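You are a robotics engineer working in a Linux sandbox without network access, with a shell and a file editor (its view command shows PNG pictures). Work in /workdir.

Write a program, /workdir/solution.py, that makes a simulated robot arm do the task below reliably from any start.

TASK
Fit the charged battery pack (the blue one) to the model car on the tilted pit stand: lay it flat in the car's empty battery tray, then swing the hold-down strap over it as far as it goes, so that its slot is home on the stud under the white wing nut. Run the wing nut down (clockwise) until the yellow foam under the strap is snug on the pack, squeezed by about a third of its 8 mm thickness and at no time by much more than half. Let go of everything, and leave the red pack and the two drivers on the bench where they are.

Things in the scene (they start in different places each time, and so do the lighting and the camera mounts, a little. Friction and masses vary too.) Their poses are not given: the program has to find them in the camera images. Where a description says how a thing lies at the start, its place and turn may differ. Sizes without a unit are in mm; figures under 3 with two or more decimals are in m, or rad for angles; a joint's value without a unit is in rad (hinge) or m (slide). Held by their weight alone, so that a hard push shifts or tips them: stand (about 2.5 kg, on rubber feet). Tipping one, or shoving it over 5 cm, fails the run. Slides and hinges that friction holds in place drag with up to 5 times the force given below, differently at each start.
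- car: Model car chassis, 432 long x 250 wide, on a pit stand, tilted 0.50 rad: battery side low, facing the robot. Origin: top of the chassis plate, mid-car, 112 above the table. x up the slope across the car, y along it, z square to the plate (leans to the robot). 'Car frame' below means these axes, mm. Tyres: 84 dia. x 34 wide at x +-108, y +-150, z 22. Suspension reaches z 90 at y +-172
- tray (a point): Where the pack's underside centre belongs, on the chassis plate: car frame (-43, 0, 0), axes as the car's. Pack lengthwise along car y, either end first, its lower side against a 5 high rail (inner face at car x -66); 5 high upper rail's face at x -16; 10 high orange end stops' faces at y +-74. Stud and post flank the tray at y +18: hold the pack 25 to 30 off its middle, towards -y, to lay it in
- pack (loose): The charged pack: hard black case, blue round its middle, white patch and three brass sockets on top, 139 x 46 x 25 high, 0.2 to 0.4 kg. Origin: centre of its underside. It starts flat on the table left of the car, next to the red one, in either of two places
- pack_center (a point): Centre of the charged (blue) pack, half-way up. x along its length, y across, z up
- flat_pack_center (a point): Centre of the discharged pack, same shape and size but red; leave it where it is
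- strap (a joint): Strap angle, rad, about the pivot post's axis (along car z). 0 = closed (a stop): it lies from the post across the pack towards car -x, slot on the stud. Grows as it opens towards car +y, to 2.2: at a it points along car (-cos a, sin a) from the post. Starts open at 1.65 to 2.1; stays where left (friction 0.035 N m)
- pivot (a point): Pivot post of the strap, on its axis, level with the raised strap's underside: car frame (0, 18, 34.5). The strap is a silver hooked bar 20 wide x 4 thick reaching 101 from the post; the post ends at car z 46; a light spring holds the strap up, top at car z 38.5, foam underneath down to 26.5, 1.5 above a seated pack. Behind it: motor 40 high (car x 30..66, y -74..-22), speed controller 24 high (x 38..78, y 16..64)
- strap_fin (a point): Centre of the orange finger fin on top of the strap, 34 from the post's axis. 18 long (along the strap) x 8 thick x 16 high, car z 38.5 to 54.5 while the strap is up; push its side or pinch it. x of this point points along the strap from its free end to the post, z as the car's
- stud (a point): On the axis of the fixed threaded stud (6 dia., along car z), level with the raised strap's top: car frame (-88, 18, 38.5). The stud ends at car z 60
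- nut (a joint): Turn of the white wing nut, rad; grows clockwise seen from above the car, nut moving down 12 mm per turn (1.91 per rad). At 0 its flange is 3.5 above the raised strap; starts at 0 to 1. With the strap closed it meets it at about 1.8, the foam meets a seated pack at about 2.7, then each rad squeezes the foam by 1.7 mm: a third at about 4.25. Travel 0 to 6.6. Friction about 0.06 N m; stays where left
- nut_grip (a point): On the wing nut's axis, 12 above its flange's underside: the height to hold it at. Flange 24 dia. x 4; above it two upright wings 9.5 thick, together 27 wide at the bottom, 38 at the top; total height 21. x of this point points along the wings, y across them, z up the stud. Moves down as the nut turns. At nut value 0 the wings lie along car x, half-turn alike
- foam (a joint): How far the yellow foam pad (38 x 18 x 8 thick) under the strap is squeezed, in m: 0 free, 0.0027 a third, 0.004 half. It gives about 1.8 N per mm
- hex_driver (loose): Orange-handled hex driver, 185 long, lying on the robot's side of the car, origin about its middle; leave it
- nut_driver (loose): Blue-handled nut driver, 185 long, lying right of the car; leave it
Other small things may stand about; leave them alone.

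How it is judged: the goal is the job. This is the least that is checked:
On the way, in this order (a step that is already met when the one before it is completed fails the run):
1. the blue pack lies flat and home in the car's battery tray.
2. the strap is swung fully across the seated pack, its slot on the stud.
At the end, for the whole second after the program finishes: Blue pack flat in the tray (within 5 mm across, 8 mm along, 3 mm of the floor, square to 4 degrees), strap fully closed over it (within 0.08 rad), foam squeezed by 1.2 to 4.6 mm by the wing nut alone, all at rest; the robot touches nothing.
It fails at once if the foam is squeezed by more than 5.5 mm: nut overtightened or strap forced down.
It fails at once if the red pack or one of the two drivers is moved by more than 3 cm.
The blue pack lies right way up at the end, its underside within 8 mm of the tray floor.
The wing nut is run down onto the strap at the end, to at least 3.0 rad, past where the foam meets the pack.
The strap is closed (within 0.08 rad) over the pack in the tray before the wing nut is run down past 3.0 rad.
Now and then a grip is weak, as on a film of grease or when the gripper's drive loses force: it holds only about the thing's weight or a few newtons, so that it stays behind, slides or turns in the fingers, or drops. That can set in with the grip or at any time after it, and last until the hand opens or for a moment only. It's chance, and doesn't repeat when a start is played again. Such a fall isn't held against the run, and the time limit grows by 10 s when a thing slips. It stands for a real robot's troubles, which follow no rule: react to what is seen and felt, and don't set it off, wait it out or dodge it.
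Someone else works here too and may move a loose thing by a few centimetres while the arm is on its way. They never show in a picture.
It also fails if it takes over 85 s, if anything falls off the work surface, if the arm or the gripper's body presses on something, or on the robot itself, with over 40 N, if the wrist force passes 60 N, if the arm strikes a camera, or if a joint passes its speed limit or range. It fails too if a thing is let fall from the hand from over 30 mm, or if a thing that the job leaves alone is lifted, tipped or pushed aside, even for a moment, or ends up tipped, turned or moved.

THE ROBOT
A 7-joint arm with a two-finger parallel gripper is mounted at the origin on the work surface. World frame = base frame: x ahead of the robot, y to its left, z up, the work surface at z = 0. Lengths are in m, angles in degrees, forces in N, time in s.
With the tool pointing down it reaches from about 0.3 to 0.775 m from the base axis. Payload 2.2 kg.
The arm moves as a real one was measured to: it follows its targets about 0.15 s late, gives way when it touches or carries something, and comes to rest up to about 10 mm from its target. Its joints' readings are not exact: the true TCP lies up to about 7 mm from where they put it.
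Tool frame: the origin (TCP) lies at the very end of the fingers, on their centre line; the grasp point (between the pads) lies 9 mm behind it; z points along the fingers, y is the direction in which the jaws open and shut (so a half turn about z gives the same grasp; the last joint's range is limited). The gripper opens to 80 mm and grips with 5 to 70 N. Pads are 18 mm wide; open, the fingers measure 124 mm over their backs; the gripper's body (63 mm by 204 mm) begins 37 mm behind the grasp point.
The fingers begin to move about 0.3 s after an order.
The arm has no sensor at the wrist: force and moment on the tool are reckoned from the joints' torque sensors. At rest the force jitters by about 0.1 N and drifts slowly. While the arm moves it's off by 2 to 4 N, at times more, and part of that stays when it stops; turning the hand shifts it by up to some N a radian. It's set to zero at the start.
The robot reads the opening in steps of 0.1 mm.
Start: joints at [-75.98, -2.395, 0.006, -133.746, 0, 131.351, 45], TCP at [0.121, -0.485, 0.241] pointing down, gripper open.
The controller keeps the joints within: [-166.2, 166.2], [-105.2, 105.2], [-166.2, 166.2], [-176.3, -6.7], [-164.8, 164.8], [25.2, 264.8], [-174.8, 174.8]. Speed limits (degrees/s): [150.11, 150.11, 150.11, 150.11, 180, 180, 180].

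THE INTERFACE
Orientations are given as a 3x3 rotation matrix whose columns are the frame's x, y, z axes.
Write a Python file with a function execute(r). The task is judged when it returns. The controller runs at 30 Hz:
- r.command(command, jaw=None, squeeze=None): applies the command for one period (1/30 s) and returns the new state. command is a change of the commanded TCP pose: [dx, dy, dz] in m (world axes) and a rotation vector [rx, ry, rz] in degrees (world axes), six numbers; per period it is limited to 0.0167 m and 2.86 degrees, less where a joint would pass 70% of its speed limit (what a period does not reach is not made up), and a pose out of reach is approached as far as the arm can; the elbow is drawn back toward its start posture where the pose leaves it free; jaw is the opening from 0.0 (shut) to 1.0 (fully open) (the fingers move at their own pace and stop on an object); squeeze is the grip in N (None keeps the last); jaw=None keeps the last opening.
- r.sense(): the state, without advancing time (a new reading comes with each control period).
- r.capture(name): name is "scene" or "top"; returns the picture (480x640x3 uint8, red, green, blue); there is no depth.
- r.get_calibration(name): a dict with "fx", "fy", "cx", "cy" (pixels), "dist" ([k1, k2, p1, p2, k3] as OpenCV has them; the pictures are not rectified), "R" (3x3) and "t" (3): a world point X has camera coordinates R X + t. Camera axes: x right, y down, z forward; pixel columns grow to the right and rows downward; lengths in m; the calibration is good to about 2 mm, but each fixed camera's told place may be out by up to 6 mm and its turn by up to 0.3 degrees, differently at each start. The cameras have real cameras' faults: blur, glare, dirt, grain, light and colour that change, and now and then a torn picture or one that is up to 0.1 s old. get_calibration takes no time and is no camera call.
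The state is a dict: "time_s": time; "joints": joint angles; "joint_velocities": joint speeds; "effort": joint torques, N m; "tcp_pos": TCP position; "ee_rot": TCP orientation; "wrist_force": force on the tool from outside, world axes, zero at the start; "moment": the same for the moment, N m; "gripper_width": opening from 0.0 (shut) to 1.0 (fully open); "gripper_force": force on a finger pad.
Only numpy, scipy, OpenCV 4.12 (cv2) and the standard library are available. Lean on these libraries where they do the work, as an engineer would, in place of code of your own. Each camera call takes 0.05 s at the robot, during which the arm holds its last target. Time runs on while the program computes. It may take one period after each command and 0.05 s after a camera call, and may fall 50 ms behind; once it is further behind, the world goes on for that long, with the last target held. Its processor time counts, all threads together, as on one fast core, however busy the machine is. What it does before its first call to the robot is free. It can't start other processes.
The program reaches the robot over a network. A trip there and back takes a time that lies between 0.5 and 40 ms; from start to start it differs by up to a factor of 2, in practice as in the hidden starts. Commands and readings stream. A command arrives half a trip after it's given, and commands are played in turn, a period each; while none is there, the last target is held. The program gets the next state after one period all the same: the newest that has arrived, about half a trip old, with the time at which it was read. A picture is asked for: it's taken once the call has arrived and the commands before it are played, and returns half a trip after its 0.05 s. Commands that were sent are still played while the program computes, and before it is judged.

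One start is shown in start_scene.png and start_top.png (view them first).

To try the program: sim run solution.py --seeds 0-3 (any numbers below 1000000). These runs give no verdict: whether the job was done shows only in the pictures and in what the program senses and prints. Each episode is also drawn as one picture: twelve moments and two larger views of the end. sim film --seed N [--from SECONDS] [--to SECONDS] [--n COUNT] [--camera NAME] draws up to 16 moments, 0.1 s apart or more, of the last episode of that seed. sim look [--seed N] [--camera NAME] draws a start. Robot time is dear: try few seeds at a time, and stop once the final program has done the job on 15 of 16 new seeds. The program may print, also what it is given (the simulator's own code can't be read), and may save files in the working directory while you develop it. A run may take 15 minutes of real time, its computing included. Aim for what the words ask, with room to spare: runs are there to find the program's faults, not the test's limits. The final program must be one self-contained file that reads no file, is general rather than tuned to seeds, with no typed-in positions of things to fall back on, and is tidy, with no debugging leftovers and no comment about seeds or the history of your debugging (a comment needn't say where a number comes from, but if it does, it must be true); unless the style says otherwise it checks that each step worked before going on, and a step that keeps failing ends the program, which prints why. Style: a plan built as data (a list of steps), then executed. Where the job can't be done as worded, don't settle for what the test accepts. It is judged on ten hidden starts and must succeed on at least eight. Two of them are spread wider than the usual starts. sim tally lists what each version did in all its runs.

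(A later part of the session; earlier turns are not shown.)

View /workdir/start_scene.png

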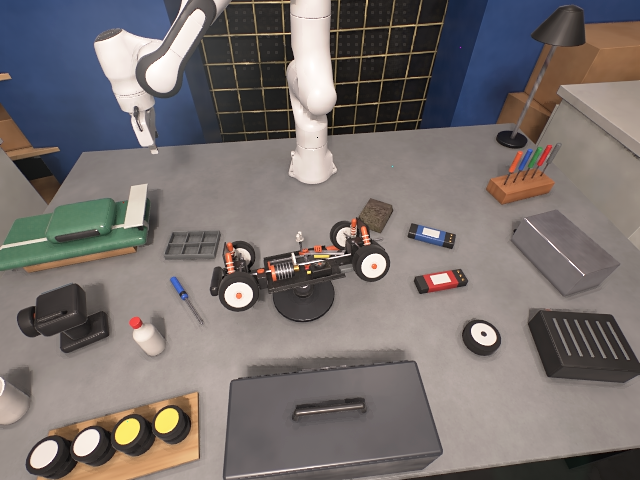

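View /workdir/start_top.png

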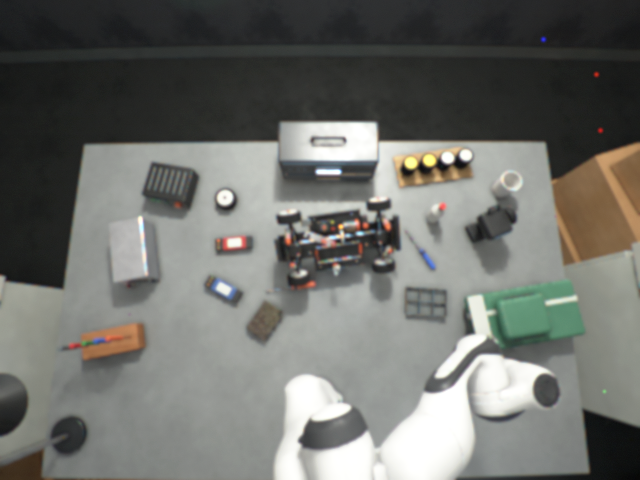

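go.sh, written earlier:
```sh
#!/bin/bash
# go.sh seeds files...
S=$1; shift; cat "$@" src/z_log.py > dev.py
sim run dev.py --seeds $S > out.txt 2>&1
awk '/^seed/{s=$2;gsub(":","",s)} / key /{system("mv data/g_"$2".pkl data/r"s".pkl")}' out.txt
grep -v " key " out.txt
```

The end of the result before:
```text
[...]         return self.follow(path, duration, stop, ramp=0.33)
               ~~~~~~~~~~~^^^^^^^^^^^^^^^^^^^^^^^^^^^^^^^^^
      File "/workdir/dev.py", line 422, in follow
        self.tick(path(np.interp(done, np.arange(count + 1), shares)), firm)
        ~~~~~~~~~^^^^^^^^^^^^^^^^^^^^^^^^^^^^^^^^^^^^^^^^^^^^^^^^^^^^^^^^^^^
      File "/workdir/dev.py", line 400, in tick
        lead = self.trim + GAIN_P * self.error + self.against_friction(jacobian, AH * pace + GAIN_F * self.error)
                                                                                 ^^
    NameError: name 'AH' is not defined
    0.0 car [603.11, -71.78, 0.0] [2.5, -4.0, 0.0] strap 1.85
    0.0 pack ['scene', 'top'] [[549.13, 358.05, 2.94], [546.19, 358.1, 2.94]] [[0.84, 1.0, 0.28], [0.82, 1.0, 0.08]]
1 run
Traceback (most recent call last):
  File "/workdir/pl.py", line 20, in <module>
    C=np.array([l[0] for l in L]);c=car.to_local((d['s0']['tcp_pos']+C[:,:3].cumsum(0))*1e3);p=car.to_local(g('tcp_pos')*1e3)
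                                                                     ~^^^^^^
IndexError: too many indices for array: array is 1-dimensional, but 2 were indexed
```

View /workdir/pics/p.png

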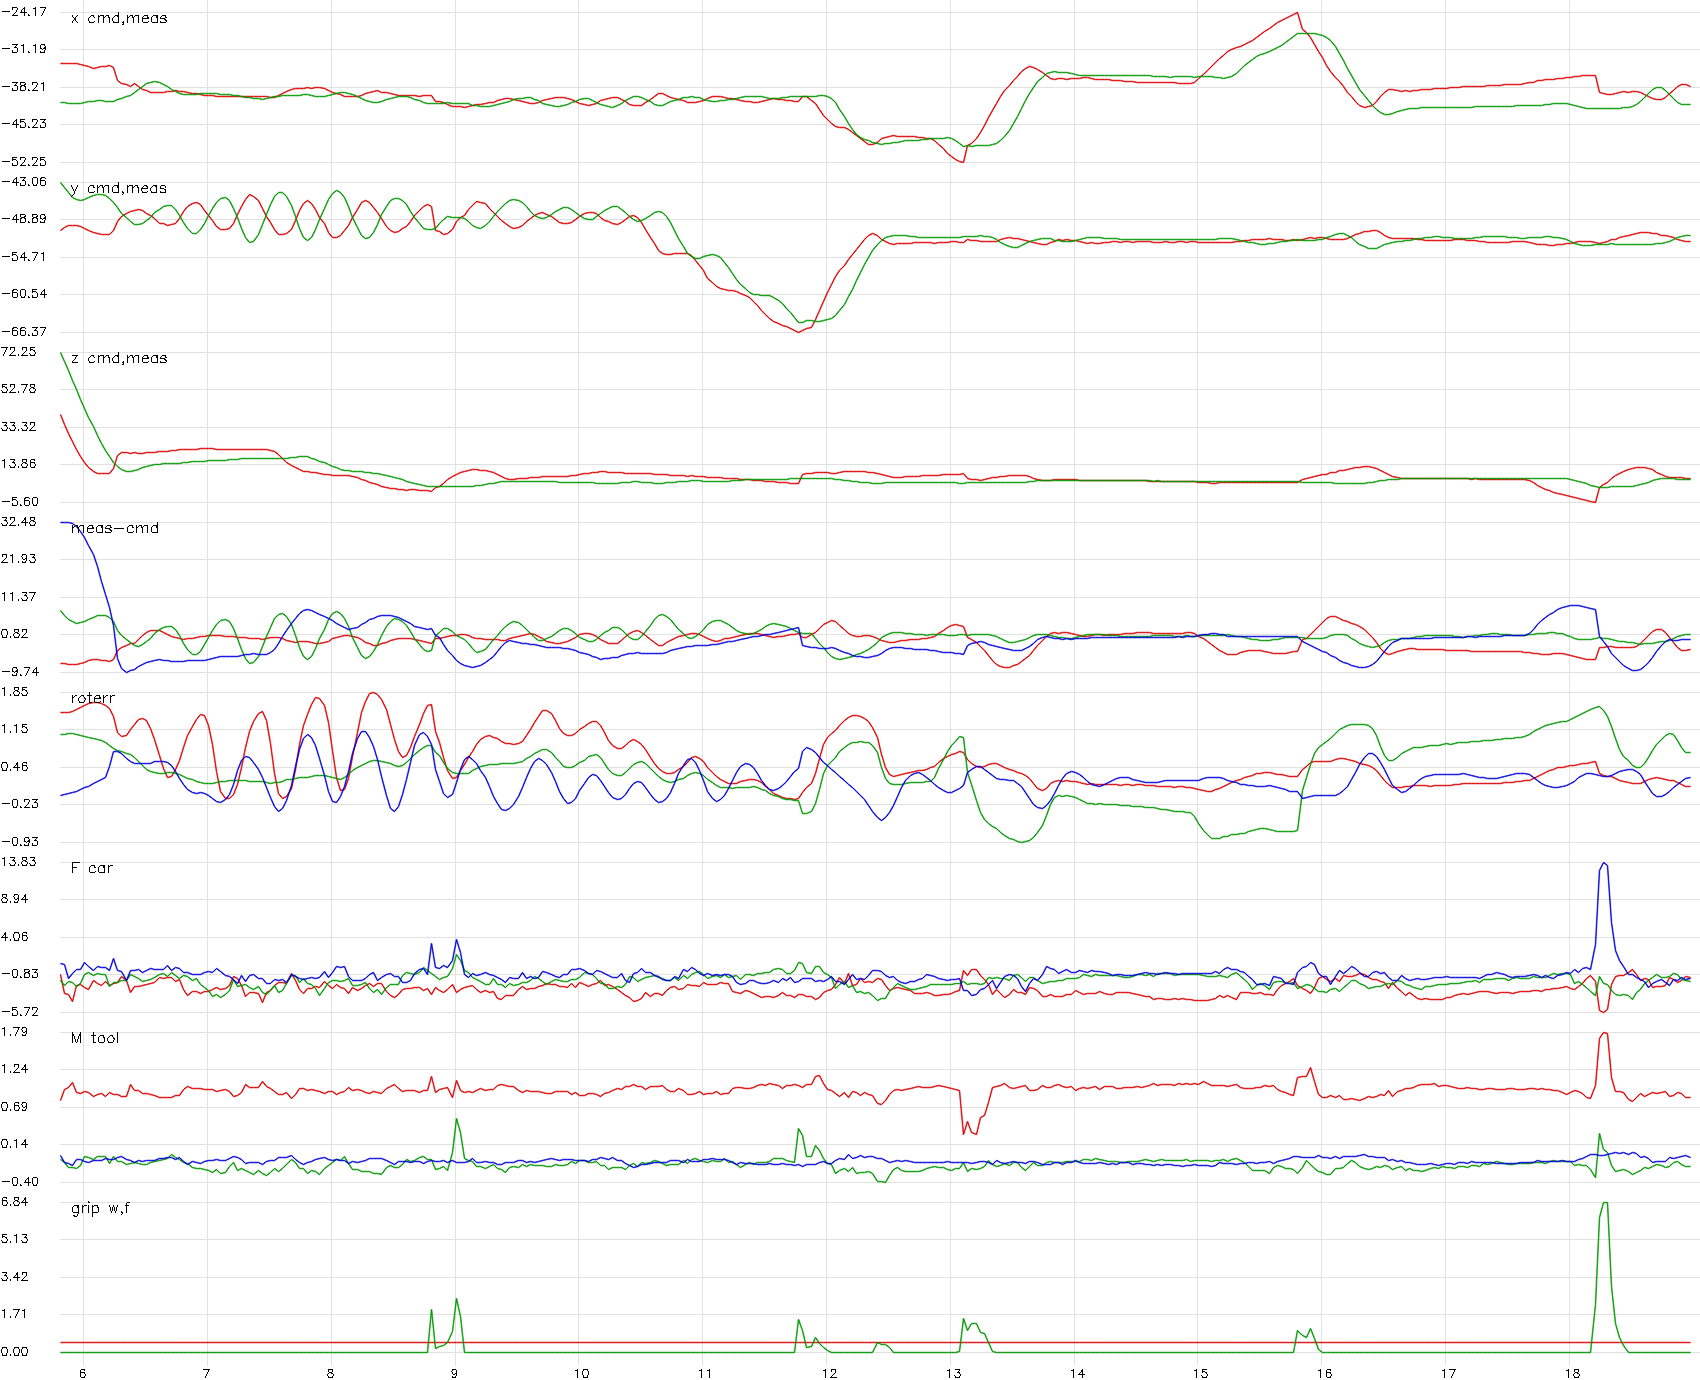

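```bash
cd /workdir; sed -i 's/AH \* pace/4 * pace/' src/b_arm.py; ./go.sh 3 src/[abc]_*.py; python3 pl.py 3 22 70
cat > sh.py <<'E'
from pl import *
from util import proj,save
rows=[]
for s in sys.argv[1].split(','):
    d,car,_,_=getrun(s);T=[]
    for n,st,im in d['pics'][2::3]:
        if st['time_s']<float(sys.argv[2]) or (len(sys.argv)>3 and n!=sys.argv[3]):continue
        c=car.to_world([-30,0,50])*1e-3 if np.linalg.norm(st['tcp_pos'][:2]*1e3-car.pos[:2])<230 or st['tcp_pos'][2]>.15 else st['tcp_pos']*[1,1,.5]
        o=cv2.resize(cv2.getRectSubPix(im,(110,84),tuple(proj(d['cal'][n],c))),None,fx=4,fy=4,interpolation=cv2.INTER_CUBIC);cv2.putText(o,'%s %.1f'%(s,st['time_s']),(5,20),0,.6,(0,255,0),2);rows.append(o)
rows+=[rows[0]*0]*(-len(rows)%4)
save('pics/a.png',np.vstack([np.hstack(rows[i:i+4]) for i in range(0,len(rows),4)]))
E
python3 sh.py 3 5
```

```text
seed 3: stopped at 22.08 s: the program stopped with an error, or used up its computing time (22.08 s, 1.17 s of it while the program computed)
  peaks (forces smoothed over 0.04 s; joint_speed as a share of its limit): {'wrist_N': 7.87, 'joint_speed': 0.69}; upsets: ['pack was moved 25 mm at 14.9 s']
  printed:
    Traceback (most recent call last):
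      File "/workdir/dev.py", line 792, in execute
        try: _execute(s)
             ~~~~~~~~^^^
      File "/workdir/dev.py", line 778, in execute
        step(job)
        ~~~~^^^^^
      File "/workdir/dev.py", line 653, in pick_pack
        raise StepFailed("the hand met something on its way down to the pack")
    program.StepFailed: the hand met something on its way down to the pack
    0.0 car [603.11, -71.78, 0.0] [2.5, -4.0, 0.0] strap 1.85
    0.0 pack ['scene', 'top'] [[549.14, 358.09, 2.94], [546.17, 358.04, 2.94]] [[0.84, 1.0, 0.28], [0.82, 1.0, 0.09]]
    8.3 touch [-38.46, -47.7, 2.3]
    10.7 touch [-39.77, -65.1, 6.93]
    12.0 touch [-48.87, -59.03, 4.64]
    12.0 offset [2.83, -0.1, 2.3] [-37.43, 25.95, 25.21, -138.44, 15.63, 190.17, -78.38]
    17.2 pack ['scene'] [[536.93, 359.26, 0.11]] [[0.59, 0.49, 0.12]]
    18.9 pack ['scene'] [[538.01, 380.31, 2.89]] [[0.76, 0.6, 0.24]]
    20.5 pack ['scene'] [[537.5, 378.27, 2.94]] [[0.61, 0.71, 0.22]]
    20.5 grasp 124.07 1
seed 3 drawn, picture: /workdir/pics/film_18_3.png
1 run
```

View /workdir/pics/a.png

View /workdir/pics/film_18_3.png

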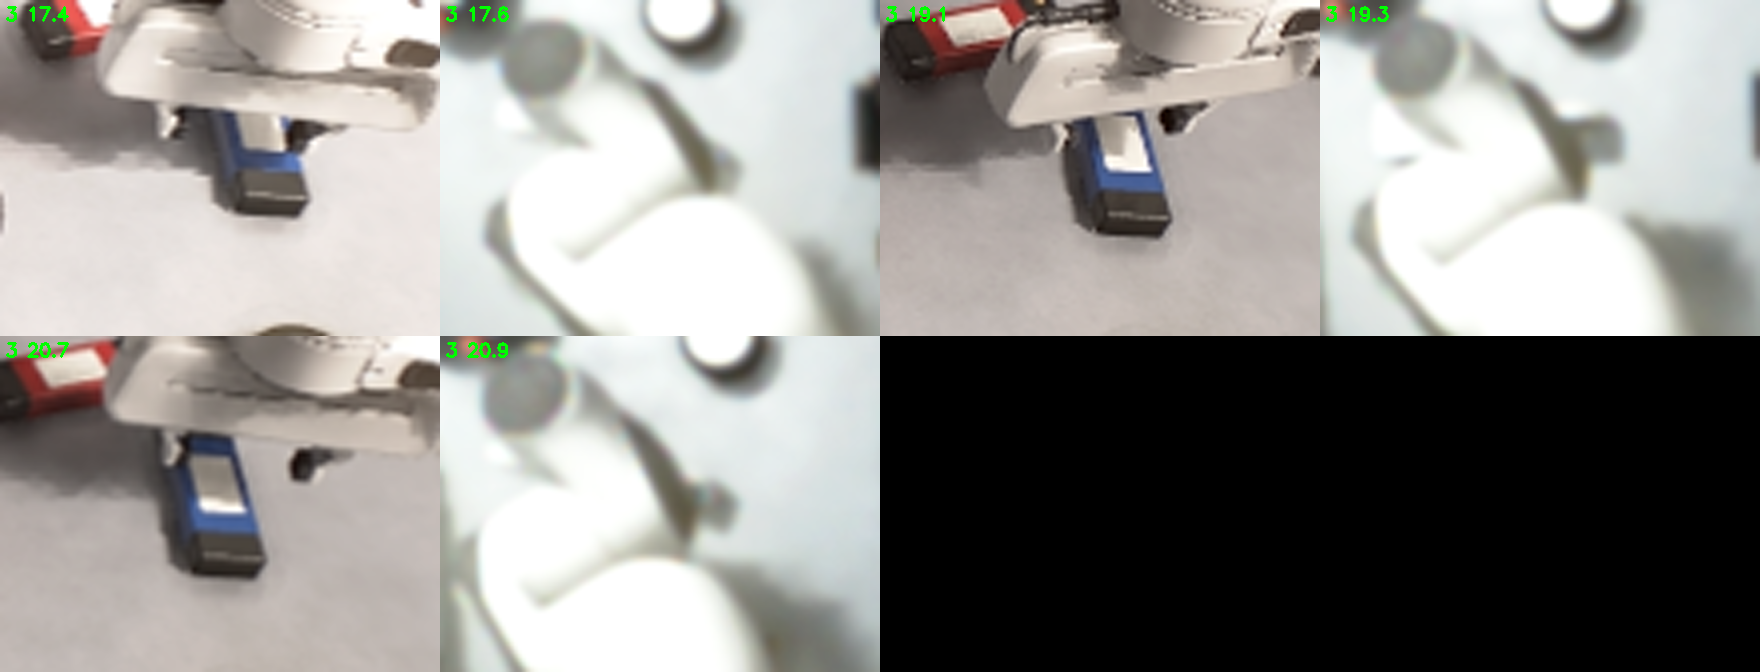

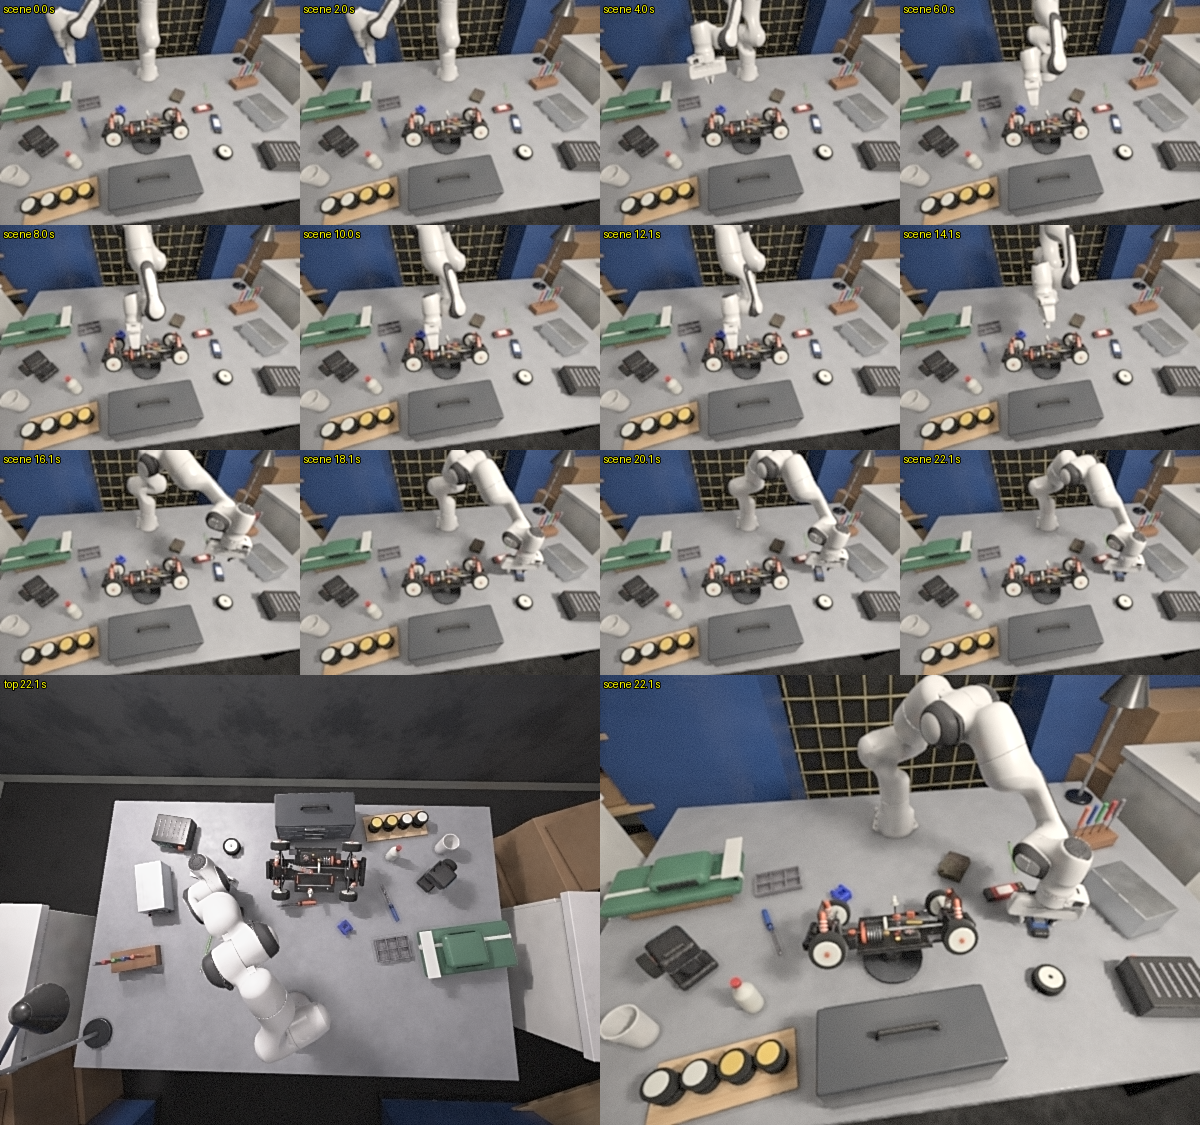

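```bash
cd /workdir; python3 - <<'E'
import pickle,numpy as np
d=pickle.load(open('data/r3.pkl','rb'))
for c,j,s in d['log'][-36::3]+d['log'][-1:]:print(round(s['time_s'],2),(s['tcp_pos']*1e3).round(1),s['wrist_force'].round(1),round(s['gripper_force'],1),round(s['gripper_width']*80,1))
s=open('src/a_vision.py').read()
s=s.replace('''        pixels, seen = np.c_[u, v].astype(float), view.image[v, u].astype(float)
        seen = np.c_[seen.mean(1), 1.5 * (seen[:, 2] - seen[:, 0])]
''','''        pixels, (red, green, blue) = np.c_[u, v].astype(float), view.image[v, u].astype(float).T
        seen = np.c_[np.tanh(0.6 * (red + green)), 1.5 * (blue - red) / (blue + red + 0.3)]
''').replace("fit = least_squares(miss, np.zeros(len(values)), x_scale=3.0, ftol=2e-3, max_nfev=12)","fit = least_squares(miss, np.zeros(len(values)), x_scale=3.0, ftol=5e-4, max_nfev=15)")
s=s.replace('''        maps.append((flat[..., 1].copy(),''','''        maps.append((flat[..., 1].copy(),''')
open('src/a_vision.py','w').write(s)
E
OMP_NUM_THREADS=1 python3 t1.py 0 12 | grep -v red
cat > off.py <<'E'
import sys,pickle,glob,time
exec(''.join(open(f).read() for f in sorted(glob.glob('src/[abc]_*.py'))))
np.set_printoptions(precision=2,suppress=True,linewidth=200)
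class St:
    def __init__(s,st):s.st=st
    def sense(s):return s.st
def views(s):
    d=pickle.load(open(f'data/r{s}.pkl','rb'));V=[]
    for i in range(0,len(d['pics']),3):
        n,st,_=d['pics'][i+1];v=View(n,d['cal'][n],[p[2] for p in d['pics'][i:i+3]]);v.arm=Arm(St(st));v.hide(v.arm.solids());v.t=st['time_s'];V.append(v)
    return V
E
python3 -c "
from off import *
V=views(3)
for i in range(2,len(V),2):print(V[i].t,pack_on_bench(V[i:i+2],(540,360),(90,90)))"
```

```text
20.52 [568.3 366.2  77.7] [-1.5 -3.1 -3.5] 0.0 68.0
21.01 [567.7 367.4  79.1] [-0.3 -2.6 -2.4] 0.0 68.0
21.11 [567.5 367.3  79. ] [-0.8 -2.4 -2.2] 0.0 68.0
21.21 [567.2 366.3  76.9] [-0.8 -2.  -0.2] 0.0 68.0
21.31 [565.4 363.9  69.2] [ 0.6 -1.6  0.5] 0.0 68.0
21.41 [563.8 362.1  57.8] [ 1.  -3.4 -0.5] 0.0 68.0
21.51 [562.6 361.2  46. ] [ 0.2 -2.2 -0.5] 0.0 68.0
21.61 [562.2 361.2  37.2] [-1.8 -3.2 -1.6] 0.0 68.0
21.71 [563.8 363.   35.6] [-0.3 -3.2 -1.2] 0.0 68.0
21.81 [566.3 365.4  37.9] [ 0.1 -2.2 -0.3] 0.0 68.0
21.91 [566.1 365.5  37. ] [-0.5 -2.4  0.3] 0.0 68.0
22.01 [564.6 364.9  31.7] [-0.  -2.1 -0.5] 0.0 68.0
22.07 [564.2 364.9  27.2] [-6.1 -3.2 15.4] 10.3 68.0
     scene [349.37 313.58  -2.54] [0.83 1.   0.21] 0.051
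     top [355.5  305.34  -2.51] [0.82 1.   0.12] 0.118
     scene [539.33 394.82   1.18] [0.84 1.   0.23] 0.048
     top [540.84 394.16   1.19] [0.79 1.   0.23] 0.047
     scene [493.49 268.71  -0.35] [0.83 1.   0.27] 0.126
     top [492.44 267.32  -0.34] [0.87 1.   0.15] 0.058
     scene [547.83 359.87   2.94] [0.83 1.   0.27] 0.064
     top [544.6  360.56   2.94] [0.83 1.   0.08] 0.11
     scene [388.01 266.3    0.65] [0.89 0.96 0.28] 0.115
     top [392.45 262.21   0.64] [0.87 1.   0.19] 0.112
     scene [537.29 197.76   0.82] [0.83 0.98 0.27] 0.072
     top [539.62 195.68   0.86] [0.79 1.   0.16] 0.09
     scene [502.85 410.97  -1.03] [0.78 1.   0.24] 0.124
     top [501.58 407.36  -1.01] [0.87 1.   0.22] 0.152
     scene [602.19 381.37   0.85] [0.9  1.   0.37] 0.074
     top [599.35 380.41   0.87] [0.8  1.   0.16] 0.084
     scene [476.01 320.63   1.42] [0.84 1.   0.31] 0.056
     top [471.13 324.55   1.41] [0.88 1.   0.26] 0.072
     scene [447.59 214.06  -3.02] [0.8  1.   0.23] 0.083
     top [447.93 212.03  -3.  ] [0.72 1.   0.12] 0.11
     scene [635.9  326.08   1.51] [0.83 1.   0.23] 0.066
     top [635.38 324.7    1.56] [0.81 1.   0.19] 0.048
     top [379.53 187.26  -0.5 ] [0.82 0.84 0.1 ] 0.033
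1.5167 {'scene': PackFit(values=array([547.83, 359.88,   2.94]), match=np.float64(0.8303292733308034), visible=np.float64(1.0), blueness=np.float32(0.27773166)), 'top': PackFit(values=array([547.2 , 356.52,   2.94]), match=np.float64(0.8251774509922771), visible=np.float64(1.0), blueness=np.float32(0.08423948))}
17.3417 {'scene': PackFit(values=array([534.31, 379.15,   2.95]), match=np.float64(0.6329706293881523), visible=np.float64(0.5021246458923513), blueness=np.float32(0.19298965))}
19.0 {'scene': PackFit(values=array([535.31, 382.  ,   2.89]), match=np.float64(0.7789859026761071), visible=np.float64(0.5958660014255167), blueness=np.float32(0.23728183))}
20.65 {'scene': PackFit(values=array([534.96, 380.46,   2.94]), match=np.float64(0.6786500771501275), visible=np.float64(0.7165738161559888), blueness=np.float32(0.2364853))}
```

```bash
cd /workdir; python3 - <<'E'
s=open('src/c_job.py').read()
a=s.index("    def pick_pack");b=s.index("        arm.settle(1.2, 0.8)\n        arm.work_jaws(0, 70)")
s=s[:a]+'''    def opening_for(self, grasp):
        """As wide as the red pack leaves room for."""
        outline = grid(np.linspace(-PACK_HALF_LENGTH, PACK_HALF_LENGTH, 29), np.linspace(-PACK_HALF_WIDTH, PACK_HALF_WIDTH, 7), [0])
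        along, across, _ = np.abs(grasp.to_local(self.red_pack.to_world(outline))).T
        room = across[along < 22].min(initial=np.inf) - TIP_HALF_THICKNESS - 14
        return np.clip(2 * room, 60, 78)

    def pick_pack(self):
        arm = self.arm
        _, grasp, facing = self.choose_grasp()
        arm.set_jaws(self.opening_for(grasp))
        self.travel(grasp)
        arm.move(grasp.shifted(150 * Z))
        arm.settle(2.5, 0.4)
        if not self.spot_pack(self.pack.pos[:2], (90, 90)):      # someone may have moved it meanwhile
            self.stand_aside()
            self.find_pack()
        aimed = arm.goal
        clearance, grasp, facing = self.choose_grasp()
        arm.set_jaws(self.opening_for(grasp))
        if np.linalg.norm((grasp.pos - aimed.pos)[:2]) > 50 or abs(arm.spin_to(grasp)[0]) > 0.5:
            self.travel(grasp)
        self.say('grasp', clearance, facing, self.opening_for(grasp))
        resists = arm.resists(-Z, 12)

        def bumped():
            return resists() or arm.pad_force > 1

        for height, speed, within in ((30, 160, 2.0), (0, 50, 1.2)):
            if arm.move(grasp.shifted(height * Z), speed, bumped):
                arm.rebase()
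                raise StepFailed("the hand met something on its way down to the pack")
            arm.settle(within)
'''+s[b:].replace("        arm.settle(1.2, 0.8)\n","",1)
s=s.replace("arm.work_jaws(PACK_OPENING)","arm.work_jaws(self.opening_for(grasp))").replace("PACK_OPENING = 68.0\n","")
s=s.replace("        self.say('pack',","""        red = search_bench(views, self.pack.pos[:2], (170, 170), hue=-1)
        self.red_pack = bench_pose(*red).shifted(self.car.pos - np.mean([car.pos for car in self.seen_car.values()], 0))
        self.say('pack',""")
s=s.replace("        self.grasp = None ","        self.red_pack = None\n        self.grasp = None ")
s=s.replace("    # ---- finding the car",'''    def stand_aside(self):
        """Swing the arm to the right of the car, out of both cameras' way."""
        start = self.arm.goal
        bearing = np.arctan2(self.car.pos[1], self.car.pos[0]) - 0.1
        swivel = bearing - np.arctan2(start.pos[1], start.pos[0])
        self.travel(Pose(turn(bearing * Z) @ (450 * X), pointing_down(start.yaw + swivel)))

    # ---- finding the car''')
open('src/c_job.py','w').write(s)
E
./go.sh 3 src/[abc]_*.py; python3 pl.py 3 14 70;python3 sh.py 3 5 scene
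```

```text
seed 3: stopped at 18.06 s: the program stopped with an error, or used up its computing time (18.06 s, 1.18 s of it while the program computed)
  peaks (forces smoothed over 0.04 s; joint_speed as a share of its limit): {'wrist_N': 13.96, 'joint_speed': 0.69}; upsets: ['pack was moved 25 mm at 15.0 s']
  printed:
    Traceback (most recent call last):
      File "/workdir/dev.py", line 811, in execute
        try: _execute(s)
             ~~~~~~~~^^^
      File "/workdir/dev.py", line 797, in execute
        step(job)
        ~~~~^^^^^
      File "/workdir/dev.py", line 672, in pick_pack
        raise StepFailed("the hand met something on its way down to the pack")
    program.StepFailed: the hand met something on its way down to the pack
    0.0 car [603.11, -71.78, 0.0] [2.5, -4.0, 0.0] strap 1.85
    0.0 pack ['scene', 'top'] [[549.08, 357.88, 2.94], [545.95, 358.52, 2.94]] [[0.83, 1.0, 0.28], [0.83, 1.0, 0.08]]
    8.4 touch [-38.39, -47.69, 2.31]
    10.7 touch [-39.75, -65.09, 6.98]
    12.0 touch [-48.87, -59.0, 4.67]
    12.0 offset [2.83, -0.09, 2.31] [-37.43, 25.95, 25.21, -138.45, 15.63, 190.17, -78.37]
    16.6 pack ['scene'] [[537.59, 378.73, 2.94]] [[0.81, 0.89, 0.27]]
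    16.6 grasp 124.36 1 78.0
seed 3 drawn, picture: /workdir/pics/film_19_3.png
1 run
```

```bash
cd /workdir; cat > tail.py <<'E'
from pl import *
np.set_printoptions(precision=1,suppress=True,linewidth=200)
d,car,_,_=getrun(sys.argv[1]);C=(d['s0']['tcp_pos']+np.cumsum([l[0][:3] for l in d['log']],0))*1e3
if len(sys.argv)<6: car=Pose(np.zeros(3),np.eye(3))
for i,((c,j,s),k) in enumerate(zip(d['log'],C)):
  if float(sys.argv[2])<s['time_s']<float(sys.argv[3]) and (i%int(sys.argv[4])==0 or i==len(C)-1):print('%.2f'%s['time_s'],car.to_local(k),car.to_local(s['tcp_pos']*1e3),s['wrist_force']@car.rot,round(s['gripper_force'],1),round(s['gripper_width']*80,1),s['joints'].round().astype(int))
E
python3 tail.py 3 13.5 19 4
```

```text
13.51 [ 485.8 -117.6  247.6] [ 508.1 -129.4  207.4] [-0.1 -1.9 -2. ] 0.0 0.4 [ -84   -1   75 -146   48  172  -99]
13.64 [ 485.3 -113.3  248.2] [ 505.1 -124.1  213.3] [-0.1 -2.2 -2.4] 0.0 0.4 [ -81   -5   72 -147   52  170 -101]
13.78 [ 488.  -100.6  248.4] [ 504.3 -117.3  218. ] [-2.9 -3.3 -1. ] 0.0 0.4 [ -76   -6   69 -147   52  170 -101]
13.91 [492.7 -73.2 249.6] [ 505.1 -107.3  219.3] [-3.1 -4.2 -2.4] 0.0 8.0 [ -73   -7   67 -147   52  170 -101]
14.04 [499.9 -33.  251.7] [510.1 -84.4 220.5] [-2.8 -4.5 -2.2] 0.0 21.0 [ -69   -7   65 -148   49  170 -101]
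14.18 [509.7  13.8 255. ] [517.3 -44.  221.7] [-1.3 -4.2 -1.8] 0.0 34.3 [ -65   -7   65 -148   44  170  -98]
14.31 [519.3  60.7 258. ] [525.    5.5 225.2] [-2.  -3.4 -3.2] 0.0 47.6 [ -62   -7   67 -147   35  168  -93]
14.44 [527.7 107.6 260.3] [531.9  54.4 231.4] [-2.  -3.2 -2.7] 0.0 60.7 [ -61   -7   70 -145   24  166  -86]
14.57 [536.5 154.  262.3] [533.7  97.6 233.4] [-3.1 -1.  -2.1] 0.0 73.9 [ -64   -6   75 -142   10  162  -77]
14.71 [547.2 198.5 261.5] [537.3 120.9 236.8] [-3.3 -4.7 -3.9] 0.0 77.8 [ -64   -2   77 -140   -6  159  -67]
14.84 [553.2 230.9 263.2] [549.9 156.7 251.2] [-0.5 -2.4 -0.6] 0.0 78.0 [ -57    5   73 -134  -17  153  -63]
14.97 [562.2 276.7 265.1] [556.8 190.8 252.7] [-2.2 -4.7 -0.8] 0.0 78.0 [ -48   12   67 -128  -21  147  -63]
15.11 [571.9 321.8 266.2] [561.1 231.9 250.6] [ 0.8 -4.7 -1.4] 0.0 78.0 [ -38   18   62 -121  -25  140  -63]
15.24 [576.1 344.9 267.3] [567.7 280.5 253.6] [-1.3 -1.8 -0. ] 0.0 78.0 [ -27   24   57 -111  -27  131  -66]
15.38 [577.4 354.8 268.4] [573.8 311.8 248.2] [-0.3 -2.1 -0.9] 0.0 78.0 [ -18   29   53 -103  -27  124  -68]
15.51 [575.8 357.6 271.6] [580.6 323.  239.2] [-0.  -1.7 -2.5] 0.0 78.0 [-13  32  49 -99 -27 121 -71]
15.64 [575.3 358.1 260.2] [585.3 325.3 237.3] [-0.8 -2.4 -0.1] 0.0 78.0 [-10  33  47 -97 -27 120 -72]
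15.78 [575.4 357.6 230.6] [584.9 326.8 232.4] [ 1.4 -2.   1.1] 0.0 78.0 [ -8  33  45 -96 -26 119 -73]
15.91 [575.3 357.4 198.9] [581.9 323.6 210.4] [-0.1 -2.2  0.7] 0.0 78.0 [ -6  33  41 -98 -26 121 -73]
16.04 [575.1 357.2 169.6] [579.6 321.  177.6] [-1.3 -3.3 -1.4] 0.0 78.0 [ -3  34  37 -99 -26 125 -73]
16.18 [574.1 357.  167. ] [578.8 320.5 145.1] [-0.2 -2.8 -1.6] 0.0 78.0 [  -1   36   34 -100  -26  129  -73]
16.31 [573.  358.4 170.4] [578.9 321.1 128.9] [-0.5 -2.8 -2.7] 0.0 78.0 [   1   38   32 -100  -26  130  -73]
16.44 [571.5 359.6 172.4] [582.3 325.8 134.8] [-1.2 -3.  -1.6] 0.0 78.0 [  2  37  31 -99 -24 130 -75]
16.57 [568.7 360.4 174. ] [582.8 328.8 139.5] [-0.8 -2.8 -3.5] 0.0 78.0 [  3  37  30 -99 -22 130 -76]
17.15 [572.  363.8 165.7] [581.6 330.6 141.3] [-1.1 -1.6 -1.6] 0.0 78.0 [  6  36  27 -99 -21 130 -77]
17.28 [570.9 365.2 150.4] [580.7 330.2 138.8] [ 0.3 -2.  -0.1] 0.0 78.0 [  7  36  26 -99 -21 131 -77]
17.42 [569.2 368.9 128.2] [578.1 329.3 128. ] [-1.  -2.3  0.9] 0.0 78.0 [   8   36   24 -100  -20  132  -77]
17.55 [568.4 373.4 105.6] [573.6 331.6 108. ] [-0.1 -2.1 -0.4] 0.0 78.0 [  10   37   22 -101  -20  134  -77]
17.68 [567.4 377.9  83. ] [570.2 335.1  83.3] [-0.5 -1.1 -0.3] 0.0 78.0 [  12   39   20 -101  -20  137  -77]
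17.82 [565.5 381.7  61.9] [567.9 338.4  60. ] [ 0.6 -2.6 -0.7] 0.0 78.0 [  14   42   18 -100  -19  139  -77]
17.95 [564.4 383.8  51.4] [566.3 342.4  39.1] [-0.4 -2.5 -1.2] 0.0 78.0 [  16   44   16 -100  -19  141  -77]
18.05 [562.5 383.4  56. ] [565.8 345.4  27.1] [-19.8 -15.9  47.6] 29.9 78.0 [ 17  45  15 -99 -19 142 -77]
```

```bash
cd /workdir; cat > paths.py <<'E'
from model import *
from multiprocessing import Pool
def run(a):
  c,mode=a;q=[Q0];cur=[fk(Q0)[0]];car=car_pose(*c);o=[]
  def mv(g,T,tag=None):
    s=cur[0];n=int(T*30);spin=q[0][6]+np.arctan2(g.pos[1],g.pos[0])-np.arctan2(s.pos[1],s.pos[0]);spin-=wrap(spin-(g.yaw-s.yaw));lean=turn_between(turn(spin*Z)@s.rot,g.rot)
    for u in np.arange(1,n+1)/n:
        G=Pose(s.pos+u*(g.pos-s.pos),turn(u*lean)@turn(u*spin*Z)@s.rot);T_,J,_=fk(q[0]);q[0]=ik(q[0],np.r_[(G.pos-T_.pos)*1e-3,np.degrees(turn_between(T_.rot,G.rot))]);sv.append(np.linalg.svd(J)[1][-1])
    cur[0]=g
    if tag:o.append('%s %s %.3f'%(tag,np.degrees(q[0][[1,2,4,5,6]]).round().astype(int),min(sv)));sv.clear()
  sv=[];R=pointing_down(np.pi/2);P=lambda z:car.child([-41,-40,z],R);up=lambda p,z=None:Pose(np.r_[p.pos[:2],z or p.pos[2]],pointing_down(p.yaw))
  pk=Pose(np.array([520,330,265.]),pointing_down(1))
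  way={0:[(P(165),2.5),(P(75),.8)],1:[(up(P(75),255),2.5),(P(75),1.2)],2:[(up(P(75),255),2.5),(up(P(75)),.6),(P(60),1)]}[mode]
  def down(tag):
    for g,T in way:mv(g,T)
    mv(P(10),1.5);mv(P(3),4,tag)
  down('probe')
  for g,T in way[::-1]:mv(g,.8)
  mv(pk,2,'out');mv(pk.shifted(-250*Z),4);mv(pk,2);down('lay')
  mv(P(75),1);N=lambda a,z:car.child([-88,18,z],pointing_down(a));mv(car.child([0,50,45],R),3);mv(car.child([-34,18,45],R),4,'strap');mv(N(1.57,75),2);mv(N(2.64,48),2.5,'nut');mv(N(.8,45),2);mv(N(-1.1,42),2,'end')
  return '%s %d '%(c,mode)+' | '.join(o)
for l in Pool(4).map(run,[(c,m) for c in((603,-72,0),(570,-212,-.21),(584,-153,.14),(545,-90,.07),(659,-70,.08),(523,-26,-.21),(500,-200,.25),(500,30,-.3)) for m in(0,1,2)]):print(l)
E
OMP_NUM_THREADS=1 python3 paths.py
```

```text
(603, -72, 0) 0 probe [ 26  25  26 190 -84] 0.036 | out [-30 114  31 116   0] 0.040 | lay [ 25  21   9 190 -69] 0.052 | strap [ 15  14  -1 188 -52] 0.059 | nut [ 15   3 -18 196 -99] 0.053 | end [ 18  33  26 197  75] 0.084
(603, -72, 0) 1 probe [ 25  20   4 190 -65] 0.059 | out [ 17  32 -10 121  27] 0.055 | lay [ 25  23  17 190 -76] 0.046 | strap [ 15  14   0 188 -53] 0.060 | nut [ 15   3 -18 196 -99] 0.053 | end [ 18  34  26 197  75] 0.084
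(603, -72, 0) 2 probe [ 25  18  -1 190 -61] 0.075 | out [ 16  24  -8 122  25] 0.071 | lay [ 25  21   7 190 -68] 0.055 | strap [ 15  14  -1 188 -52] 0.059 | nut [ 15   3 -18 196 -99] 0.053 | end [ 18  33  26 197  75] 0.084
(570, -212, -0.21) 0 probe [ 26  28  35 190 -94] 0.040 | out [-29 116  29 117   1] 0.036 | lay [ 26  25  16 190 -78] 0.051 | strap [ 16  18   0 188 -55] 0.063 | nut [  15    7  -20  195 -100] 0.050 | end [ 19  36  25 196  73] 0.079
(570, -212, -0.21) 1 probe [ 26  22   6 190 -69] 0.060 | out [ 18  39 -13 121  29] 0.058 | lay [ 26  27  29 190 -89] 0.041 | strap [ 16  19   2 188 -57] 0.064 | nut [  15    7  -20  195 -101] 0.050 | end [ 19  36  25 196  73] 0.080
(570, -212, -0.21) 2 probe [ 26  21   1 190 -64] 0.077 | out [ 17  31 -10 121  27] 0.074 | lay [ 26  24  12 190 -75] 0.053 | strap [ 16  18  -1 188 -55] 0.062 | nut [  15    7  -20  195 -100] 0.050 | end [ 19  36  25 196  73] 0.079
(584, -153, 0.14) 0 probe [  26   25   60  177 -132] 0.083 | out [ 19  44 -16 121  30] 0.084 | lay [  24    8   73  171 -141] 0.072 | strap [  15   24   65  176 -129] 0.070 | nut [ 28  43 165 193  52] 0.038 | end [ 62  81  82 223 -22] 0.083
(584, -153, 0.14) 1 probe [  29   36   30  182 -108] 0.089 | out [ 17  33 -11 121  27] 0.087 | lay [  25   22   63  176 -135] 0.083 | strap [  16   33   58  179 -124] 0.070 | nut [ 28  43 165 193  52] 0.033 | end [ 62  81  82 223 -22] 0.083
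(584, -153, 0.14) 2 probe [ 29  37  15 183 -96] 0.095 | out [ 16  28  -9 122  26] 0.096 | lay [  27   30   52  179 -127] 0.084 | strap [  18   43   41  182 -110] 0.075 | nut [  21   48  -10  190 -134] 0.069 | end [ 24  57  38 190  39] 0.081
(545, -90, 0.07) 0 probe [  19   -7  100  173 -154] 0.056 | out [ 18  37 -12 121  28] 0.060 | lay [ -25 -135   33  193 -101] 0.033 | strap [ -14 -126   25  191  -85] 0.044 | nut [ -17 -120   18  199 -144] 0.038 | end [ -43 -101   66  216   16] 0.064
(545, -90, 0.07) 1 probe [  19   -2  100  174 -154] 0.057 | out [ 15  14  -4 122  23] 0.063 | lay [  19   -7  100  173 -154] 0.062 | strap [  10    5   93  179 -142] 0.039 | nut [ 16  40 165 186  67] 0.042 | end [ 63  83  69 232   3] 0.050
(545, -90, 0.07) 2 probe [  19    1  100  175 -155] 0.041 | out [ 15  10  -3 122  22] 0.064 | lay [  19   -4  100  173 -154] 0.062 | strap [  10    5   93  179 -142] 0.039 | nut [ 16  40 165 186  67] 0.042 | end [ 63  83  69 232   3] 0.050
(659, -70, 0.08) 0 probe [ 31  19  12 184 -76] 0.091 | out [ 18  40 -14 121  29] 0.078 | lay [ 31  19  23 183 -86] 0.086 | strap [ 22  17   7 183 -64] 0.102 | nut [  21   15  -22  190 -103] 0.082 | end [ 23  30  46 190  52] 0.073
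(659, -70, 0.08) 1 probe [ 31  19   4 184 -69] 0.105 | out [ 15  21  -7 122  24] 0.105 | lay [ 31  19  12 184 -76] 0.091 | strap [ 22  17   5 183 -63] 0.105 | nut [  21   15  -22  190 -102] 0.081 | end [ 23  30  46 190  52] 0.073
(659, -70, 0.08) 2 probe [ 31  19   2 184 -68] 0.116 | out [ 15  17  -5 122  24] 0.116 | lay [ 31  19   9 184 -74] 0.100 | strap [ 22  17   5 183 -62] 0.105 | nut [  21   15  -22  190 -102] 0.081 | end [ 23  30  46 190  52] 0.073
(523, -26, -0.21) 0 probe [-27 124 -50 206  12] 0.007 | out [ 15  13  -4 122  23] 0.013 | lay [-27 123 -50 206  13] 0.016 | strap [-13 116 -26 193  -5] 0.023 | nut [-23 104 -41 203 -48] 0.033 | end [-14 128  -3 201 132] 0.054
(523, -26, -0.21) 1 probe [-27 124 -50 206  12] 0.011 | out [ 16  23  -7 122  25] 0.013 | lay [  19   36 -120  172   64] 0.021 | strap [   7    6 -101  178   57] 0.029 | nut [   6    6 -124  176   22] 0.048 | end [  21   18 -165  202   -2] 0.060
(523, -26, -0.21) 2 probe [  19   36 -120  172   64] 0.024 | out [ 17  35 -11 121  28] 0.025 | lay [  19   35 -120  173   65] 0.027 | strap [   7    5 -101  178   57] 0.029 | nut [   6    6 -124  176   23] 0.048 | end [  21   18 -165  202   -2] 0.060
(500, -200, 0.25) 0 probe [  18   11   73  164 -156] 0.115 | out [ 21  48 -18 120  32] 0.094 | lay [ -30 -128    7  180 -107] 0.029 | strap [ -22 -107   12  180 -106] 0.063 | nut [ -25 -108    0  183 -164] 0.065 | end [ -17 -111   70  177   -5] 0.050
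(500, -200, 0.25) 1 probe [  18   14   72  165 -155] 0.113 | out [ 16  29  -9 122  26] 0.113 | lay [  18    7   74  163 -157] 0.118 | strap [   6    4   75  164 -152] 0.095 | nut [ 30  48 165 201  12] 0.061 | end [ 63  85  93 219 -48] 0.098
(500, -200, 0.25) 2 probe [  19   18   70  166 -155] 0.110 | out [ 16  26  -8 122  25] 0.110 | lay [  18   10   73  164 -156] 0.116 | strap [   6    5   75  164 -152] 0.095 | nut [ 30  48 165 201  11] 0.061 | end [ 63  85  93 219 -48] 0.098
(500, 30, -0.3) 0 probe [-26 116 -34 202  13] 0.034 | out [ 15  20  -6 122  24] 0.034 | lay [  12   21 -117  171   79] 0.027 | strap [  4   2 -91 171  62] 0.042 | nut [   3    1 -105  169   18] 0.066 | end [ -12  122 -165  177  110] 0.010
(500, 30, -0.3) 1 probe [-26 116 -34 202  13] 0.034 | out [ 15  16  -5 122  23] 0.032 | lay [  12   20 -117  171   79] 0.034 | strap [  4   1 -91 171  62] 0.043 | nut [   3    1 -105  169   18] 0.066 | end [ -12  122 -165  177  110] 0.010
(500, 30, -0.3) 2 probe [  12   22 -117  171   79] 0.030 | out [ 15  15  -5 122  23] 0.040 | lay [  12   16 -118  172   80] 0.046 | strap [  4   1 -91 171  62] 0.044 | nut [   3    1 -105  169   18] 0.066 | end [ -12  122 -165  177  110] 0.010
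```

```bash
cd /workdir; python3 - <<'E'
s=open('paths.py').read()
a=s.index("  way=");b=s.index("  def down")
s=s[:a]+'''  def inpl(p,t):
    az=np.arctan2(p.pos[1],p.pos[0]);return Pose(p.pos,turn(-t*turn(az*Z)@Y)@pointing_down(p.yaw))
  way=[(up(P(75),255),2.5),(inpl(P(75),mode/100),1.2),(P(68),.7)]
'''+s[b:]
s=s.replace("for m in(0,1,2)","for m in(55,70,85)").replace("mv(P(75),1);N","mv(P(68),1);N").replace("(500,30,-.3))","(500,30,-.3),(680,30,-.3),(680,-220,.2),(605,-4,-.19))")
open('paths.py','w').write(s)
E
OMP_NUM_THREADS=1 python3 paths.py
```

```text
(603, -72, 0) 55 probe [ 25  16  -8 190 -55] 0.048 | out [ 15  14  -4 122  23] 0.053 | lay [ 25  18  -3 190 -58] 0.050 | strap [ 15  14  -2 188 -51] 0.063 | nut [ 15   3 -19 196 -99] 0.053 | end [ 18  33  26 197  76] 0.084
(603, -72, 0) 70 probe [ 25  15 -11 190 -51] 0.036 | out [ 15   8  -2 122  22] 0.038 | lay [ 25  17  -6 190 -56] 0.038 | strap [ 15  14  -3 188 -51] 0.062 | nut [ 15   3 -19 196 -99] 0.053 | end [ 18  33  26 197  76] 0.084
(603, -72, 0) 85 probe [ 25  15 -13 190 -50] 0.029 | out [ 14   5  -2 122  21] 0.030 | lay [ 25  16  -9 190 -54] 0.031 | strap [ 15  14  -3 188 -50] 0.061 | nut [ 15   3 -19 196 -99] 0.053 | end [ 18  33  26 197  76] 0.084
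(570, -212, -0.21) 55 probe [ 26  19  -7 190 -57] 0.051 | out [ 15  21  -6 122  24] 0.055 | lay [ 26  20  -2 190 -62] 0.049 | strap [ 16  18  -2 188 -53] 0.066 | nut [  15    7  -21  195 -100] 0.050 | end [ 19  36  25 196  74] 0.079
(570, -212, -0.21) 70 probe [ 26  18 -11 190 -54] 0.038 | out [ 15  14  -4 122  23] 0.040 | lay [ 26  19  -6 190 -58] 0.038 | strap [ 16  18  -3 188 -53] 0.065 | nut [  15    7  -21  195 -100] 0.050 | end [ 19  36  25 196  74] 0.079
(570, -212, -0.21) 85 probe [ 26  17 -14 190 -52] 0.030 | out [ 15  11  -3 122  22] 0.031 | lay [ 26  19  -9 190 -56] 0.030 | strap [ 16  18  -3 188 -53] 0.064 | nut [  15    6  -21  195 -100] 0.050 | end [ 19  36  25 196  74] 0.079
(584, -153, 0.14) 55 probe [ 30  36  -4 183 -81] 0.059 | out [ 15  16  -5 122  23] 0.064 | lay [ 30  37   3 183 -86] 0.059 | strap [ 20  46   2 184 -79] 0.084 | nut [  21   42  -29  189 -118] 0.063 | end [ 24  56  31 190  46] 0.069
(584, -153, 0.14) 70 probe [ 31  36  -9 183 -76] 0.044 | out [ 14   5  -1 122  21] 0.045 | lay [ 30  36  -4 183 -80] 0.048 | strap [ 20  46   1 184 -78] 0.084 | nut [  21   42  -29  189 -118] 0.063 | end [ 24  56  30 190  46] 0.069
(584, -153, 0.14) 85 probe [ 31  36 -11 183 -74] 0.033 | out [ 14  -1   0 122  20] 0.039 | lay [ 31  36  -8 183 -77] 0.041 | strap [ 20  46   0 184 -77] 0.084 | nut [  21   42  -29  189 -118] 0.063 | end [ 24  56  30 190  46] 0.069
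(545, -90, 0.07) 55 probe [ 22  27 -18 193 -56] 0.012 | out [ 15  17  -5 122  23] 0.014 | lay [ 22  27 -17 193 -57] 0.011 | strap [ 12  36 -17 191 -49] 0.040 | nut [  11   17  -28  199 -104] 0.027 | end [ 15  43  -1 199  87] 0.060
(545, -90, 0.07) 70 probe [ 22  27 -18 193 -57] 0.003 | out [ 17  31 -10 121  27] 0.001 | lay [ 22  25 -22 193 -53] 0.003 | strap [ 12  36 -17 191 -49] 0.040 | nut [  11   17  -28  199 -104] 0.027 | end [ 15  43  -1 199  87] 0.060
(545, -90, 0.07) 85 probe [ 22  27 -17 193 -58] 0.010 | out [ 16  29  -9 122  26] 0.008 | lay [ 22  26 -19 193 -56] 0.007 | strap [ 12  36 -17 191 -49] 0.040 | nut [  11   17  -28  199 -104] 0.027 | end [ 15  43  -1 199  87] 0.060
(659, -70, 0.08) 55 probe [ 31  19  -2 184 -65] 0.086 | out [ 15  12  -4 122  23] 0.097 | lay [ 31  19   3 184 -69] 0.094 | strap [ 22  17   4 183 -62] 0.110 | nut [  21   15  -22  190 -102] 0.081 | end [ 23  30  46 190  52] 0.074
(659, -70, 0.08) 70 probe [ 31  19  -4 184 -62] 0.073 | out [ 15   8  -2 122  22] 0.083 | lay [ 31  19   0 184 -66] 0.082 | strap [ 22  17   3 183 -61] 0.110 | nut [  21   15  -23  190 -102] 0.081 | end [ 23  30  46 190  52] 0.074
(659, -70, 0.08) 85 probe [ 31  19  -7 184 -60] 0.064 | out [ 14   5  -1 122  21] 0.072 | lay [ 31  19  -2 184 -64] 0.074 | strap [ 22  17   3 183 -61] 0.110 | nut [  21   15  -23  190 -102] 0.081 | end [ 23  30  46 190  52] 0.074
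(523, -26, -0.21) 55 probe [ 16  -6   8 201 -44] 0.023 | out [ 15  21  -6 122  24] 0.023 | lay [ 16  -3  11 201 -47] 0.024 | strap [  9 -35  24 193 -47] 0.012 | nut [   9  -28   20  201 -102] 0.029 | end [ 10   3  33 203  99] 0.056
(523, -26, -0.21) 70 probe [ 16  -6   7 201 -44] 0.024 | out [ 15  21  -7 122  24] 0.022 | lay [ 16  -3  10 201 -46] 0.025 | strap [  9 -35  24 193 -47] 0.012 | nut [   9  -28   20  201 -102] 0.029 | end [ 10   3  33 203  99] 0.056
(523, -26, -0.21) 85 probe [ 16  -7   7 201 -43] 0.024 | out [ 15  21  -6 122  24] 0.022 | lay [ 16  -3  10 201 -46] 0.027 | strap [  9 -35  24 193 -47] 0.012 | nut [   9  -28   20  201 -102] 0.028 | end [ 10   3  33 203  99] 0.056
(500, -200, 0.25) 55 probe [ 31  52  -5 180 -98] 0.024 | out [ 16  28  -9 122  26] 0.030 | lay [  31   52    0  180 -102] 0.023 | strap [ 24  71  -7 180 -91] 0.065 | nut [  27   65  -33  182 -138] 0.072 | end [ 25  74  34 183  23] 0.074
(500, -200, 0.25) 70 probe [  34  -21 -106  217   14] 0.014 | out [ 15  18  -5 122  24] 0.017 | lay [  34  -21 -106  217   14] 0.012 | strap [  22  -23 -108  213   15] 0.087 | nut [  20  -10 -103  210  -61] 0.075 | end [ 29  60 -46 182  87] 0.025
(500, -200, 0.25) 85 probe [  34  -21 -106  217   14] 0.021 | out [ 14   2  -1 122  21] 0.010 | lay [  34  -22 -106  217   14] 0.017 | strap [  22  -23 -108  213   15] 0.087 | nut [  20  -10 -103  210  -61] 0.075 | end [ 29  60 -46 182  87] 0.025
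(500, 30, -0.3) 55 probe [ 15 -13  30 201 -45] 0.022 | out [ 15  22  -7 122  25] 0.019 | lay [ 15  -9  34 202 -49] 0.024 | strap [  13   13   94  202 -100] 0.020 | nut [  11  -11   67  201 -125] 0.040 | end [ 12  -4  65 203  91] 0.039
(500, 30, -0.3) 70 probe [ 15 -16  29 201 -44] 0.023 | out [ 16  24  -7 122  25] 0.018 | lay [ 15 -12  32 202 -47] 0.028 | strap [  13   13   94  202 -100] 0.019 | nut [  11  -11   67  201 -125] 0.040 | end [ 12  -4  65 203  91] 0.039
(500, 30, -0.3) 85 probe [ 15 -17  28 201 -43] 0.022 | out [ 16  24  -8 122  25] 0.018 | lay [ 15 -13  31 201 -46] 0.027 | strap [  13   13   94  202 -100] 0.018 | nut [  11  -11   67  201 -125] 0.040 | end [ 12  -4  65 203  91] 0.039
(680, 30, -0.3) 55 probe [ 31 -22  -7 183 -14] 0.082 | out [ 15  10  -3 122  22] 0.095 | lay [ 31 -22  -1 183 -20] 0.093 | strap [ 27 -27 -13 176  -4] 0.110 | nut [ 26 -33 -30 181 -48] 0.111 | end [ 34 -38  50 179 101] 0.102
(680, 30, -0.3) 70 probe [ 31 -22  -3 183 -18] 0.072 | out [ 15  15  -5 122  23] 0.078 | lay [ 31 -23   2 183 -23] 0.081 | strap [ 27 -28 -13 176  -5] 0.109 | nut [ 26 -33 -30 181 -48] 0.111 | end [ 34 -38  50 179 101] 0.102
(680, 30, -0.3) 85 probe [ 31 -22   0 183 -20] 0.065 | out [ 15  19  -6 122  24] 0.066 | lay [ 32 -23   5 183 -25] 0.071 | strap [ 27 -28 -12 176  -5] 0.109 | nut [ 26 -33 -29 181 -48] 0.111 | end [ 34 -38  50 179 101] 0.102
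(680, -220, 0.2) 55 probe [ 40  25  13 168 -99] 0.134 | out [ 15  13  -4 122  23] 0.146 | lay [  40   23   19  168 -103] 0.143 | strap [  29   26   22  170 -101] 0.150 | nut [  31   38    3  176 -152] 0.128 | end [ 26  13  55 169  23] 0.054
(680, -220, 0.2) 70 probe [ 41  26  11 168 -97] 0.112 | out [ 15   9  -3 122  22] 0.122 | lay [  40   24   15  168 -101] 0.125 | strap [  29   26   21  170 -100] 0.150 | nut [  32   38    2  176 -151] 0.128 | end [ 26  13  55 169  23] 0.054
(680, -220, 0.2) 85 probe [ 41  27   8 168 -95] 0.098 | out [ 14   5  -1 122  21] 0.106 | lay [ 40  25  13 168 -98] 0.119 | strap [  29   26   21  170 -100] 0.150 | nut [  32   38    2  176 -151] 0.128 | end [ 26  13  55 169  23] 0.055
(605, -4, -0.19) 55 probe [ 23 -12   2 193 -37] 0.037 | out [ 15  14  -4 122  23] 0.041 | lay [ 23 -10   7 193 -40] 0.040 | strap [ 18 -30   1 186 -27] 0.050 | nut [ 18 -38  -6 193 -79] 0.051 | end [ 19   1  57 196  77] 0.033
(605, -4, -0.19) 70 probe [ 23 -11   5 193 -39] 0.025 | out [ 15  18  -5 122  24] 0.027 | lay [ 23  -9   9 193 -42] 0.027 | strap [ 18 -30   1 186 -27] 0.049 | nut [ 18 -38  -6 193 -80] 0.051 | end [ 19   1  57 196  77] 0.033
(605, -4, -0.19) 85 probe [ 23 -10   7 193 -41] 0.017 | out [ 15  17  -5 122  23] 0.019 | lay [ 23  -9  10 193 -43] 0.018 | strap [ 18 -30   1 186 -28] 0.049 | nut [ 18 -38  -6 193 -80] 0.051 | end [ 19   1  57 196  77] 0.033
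```

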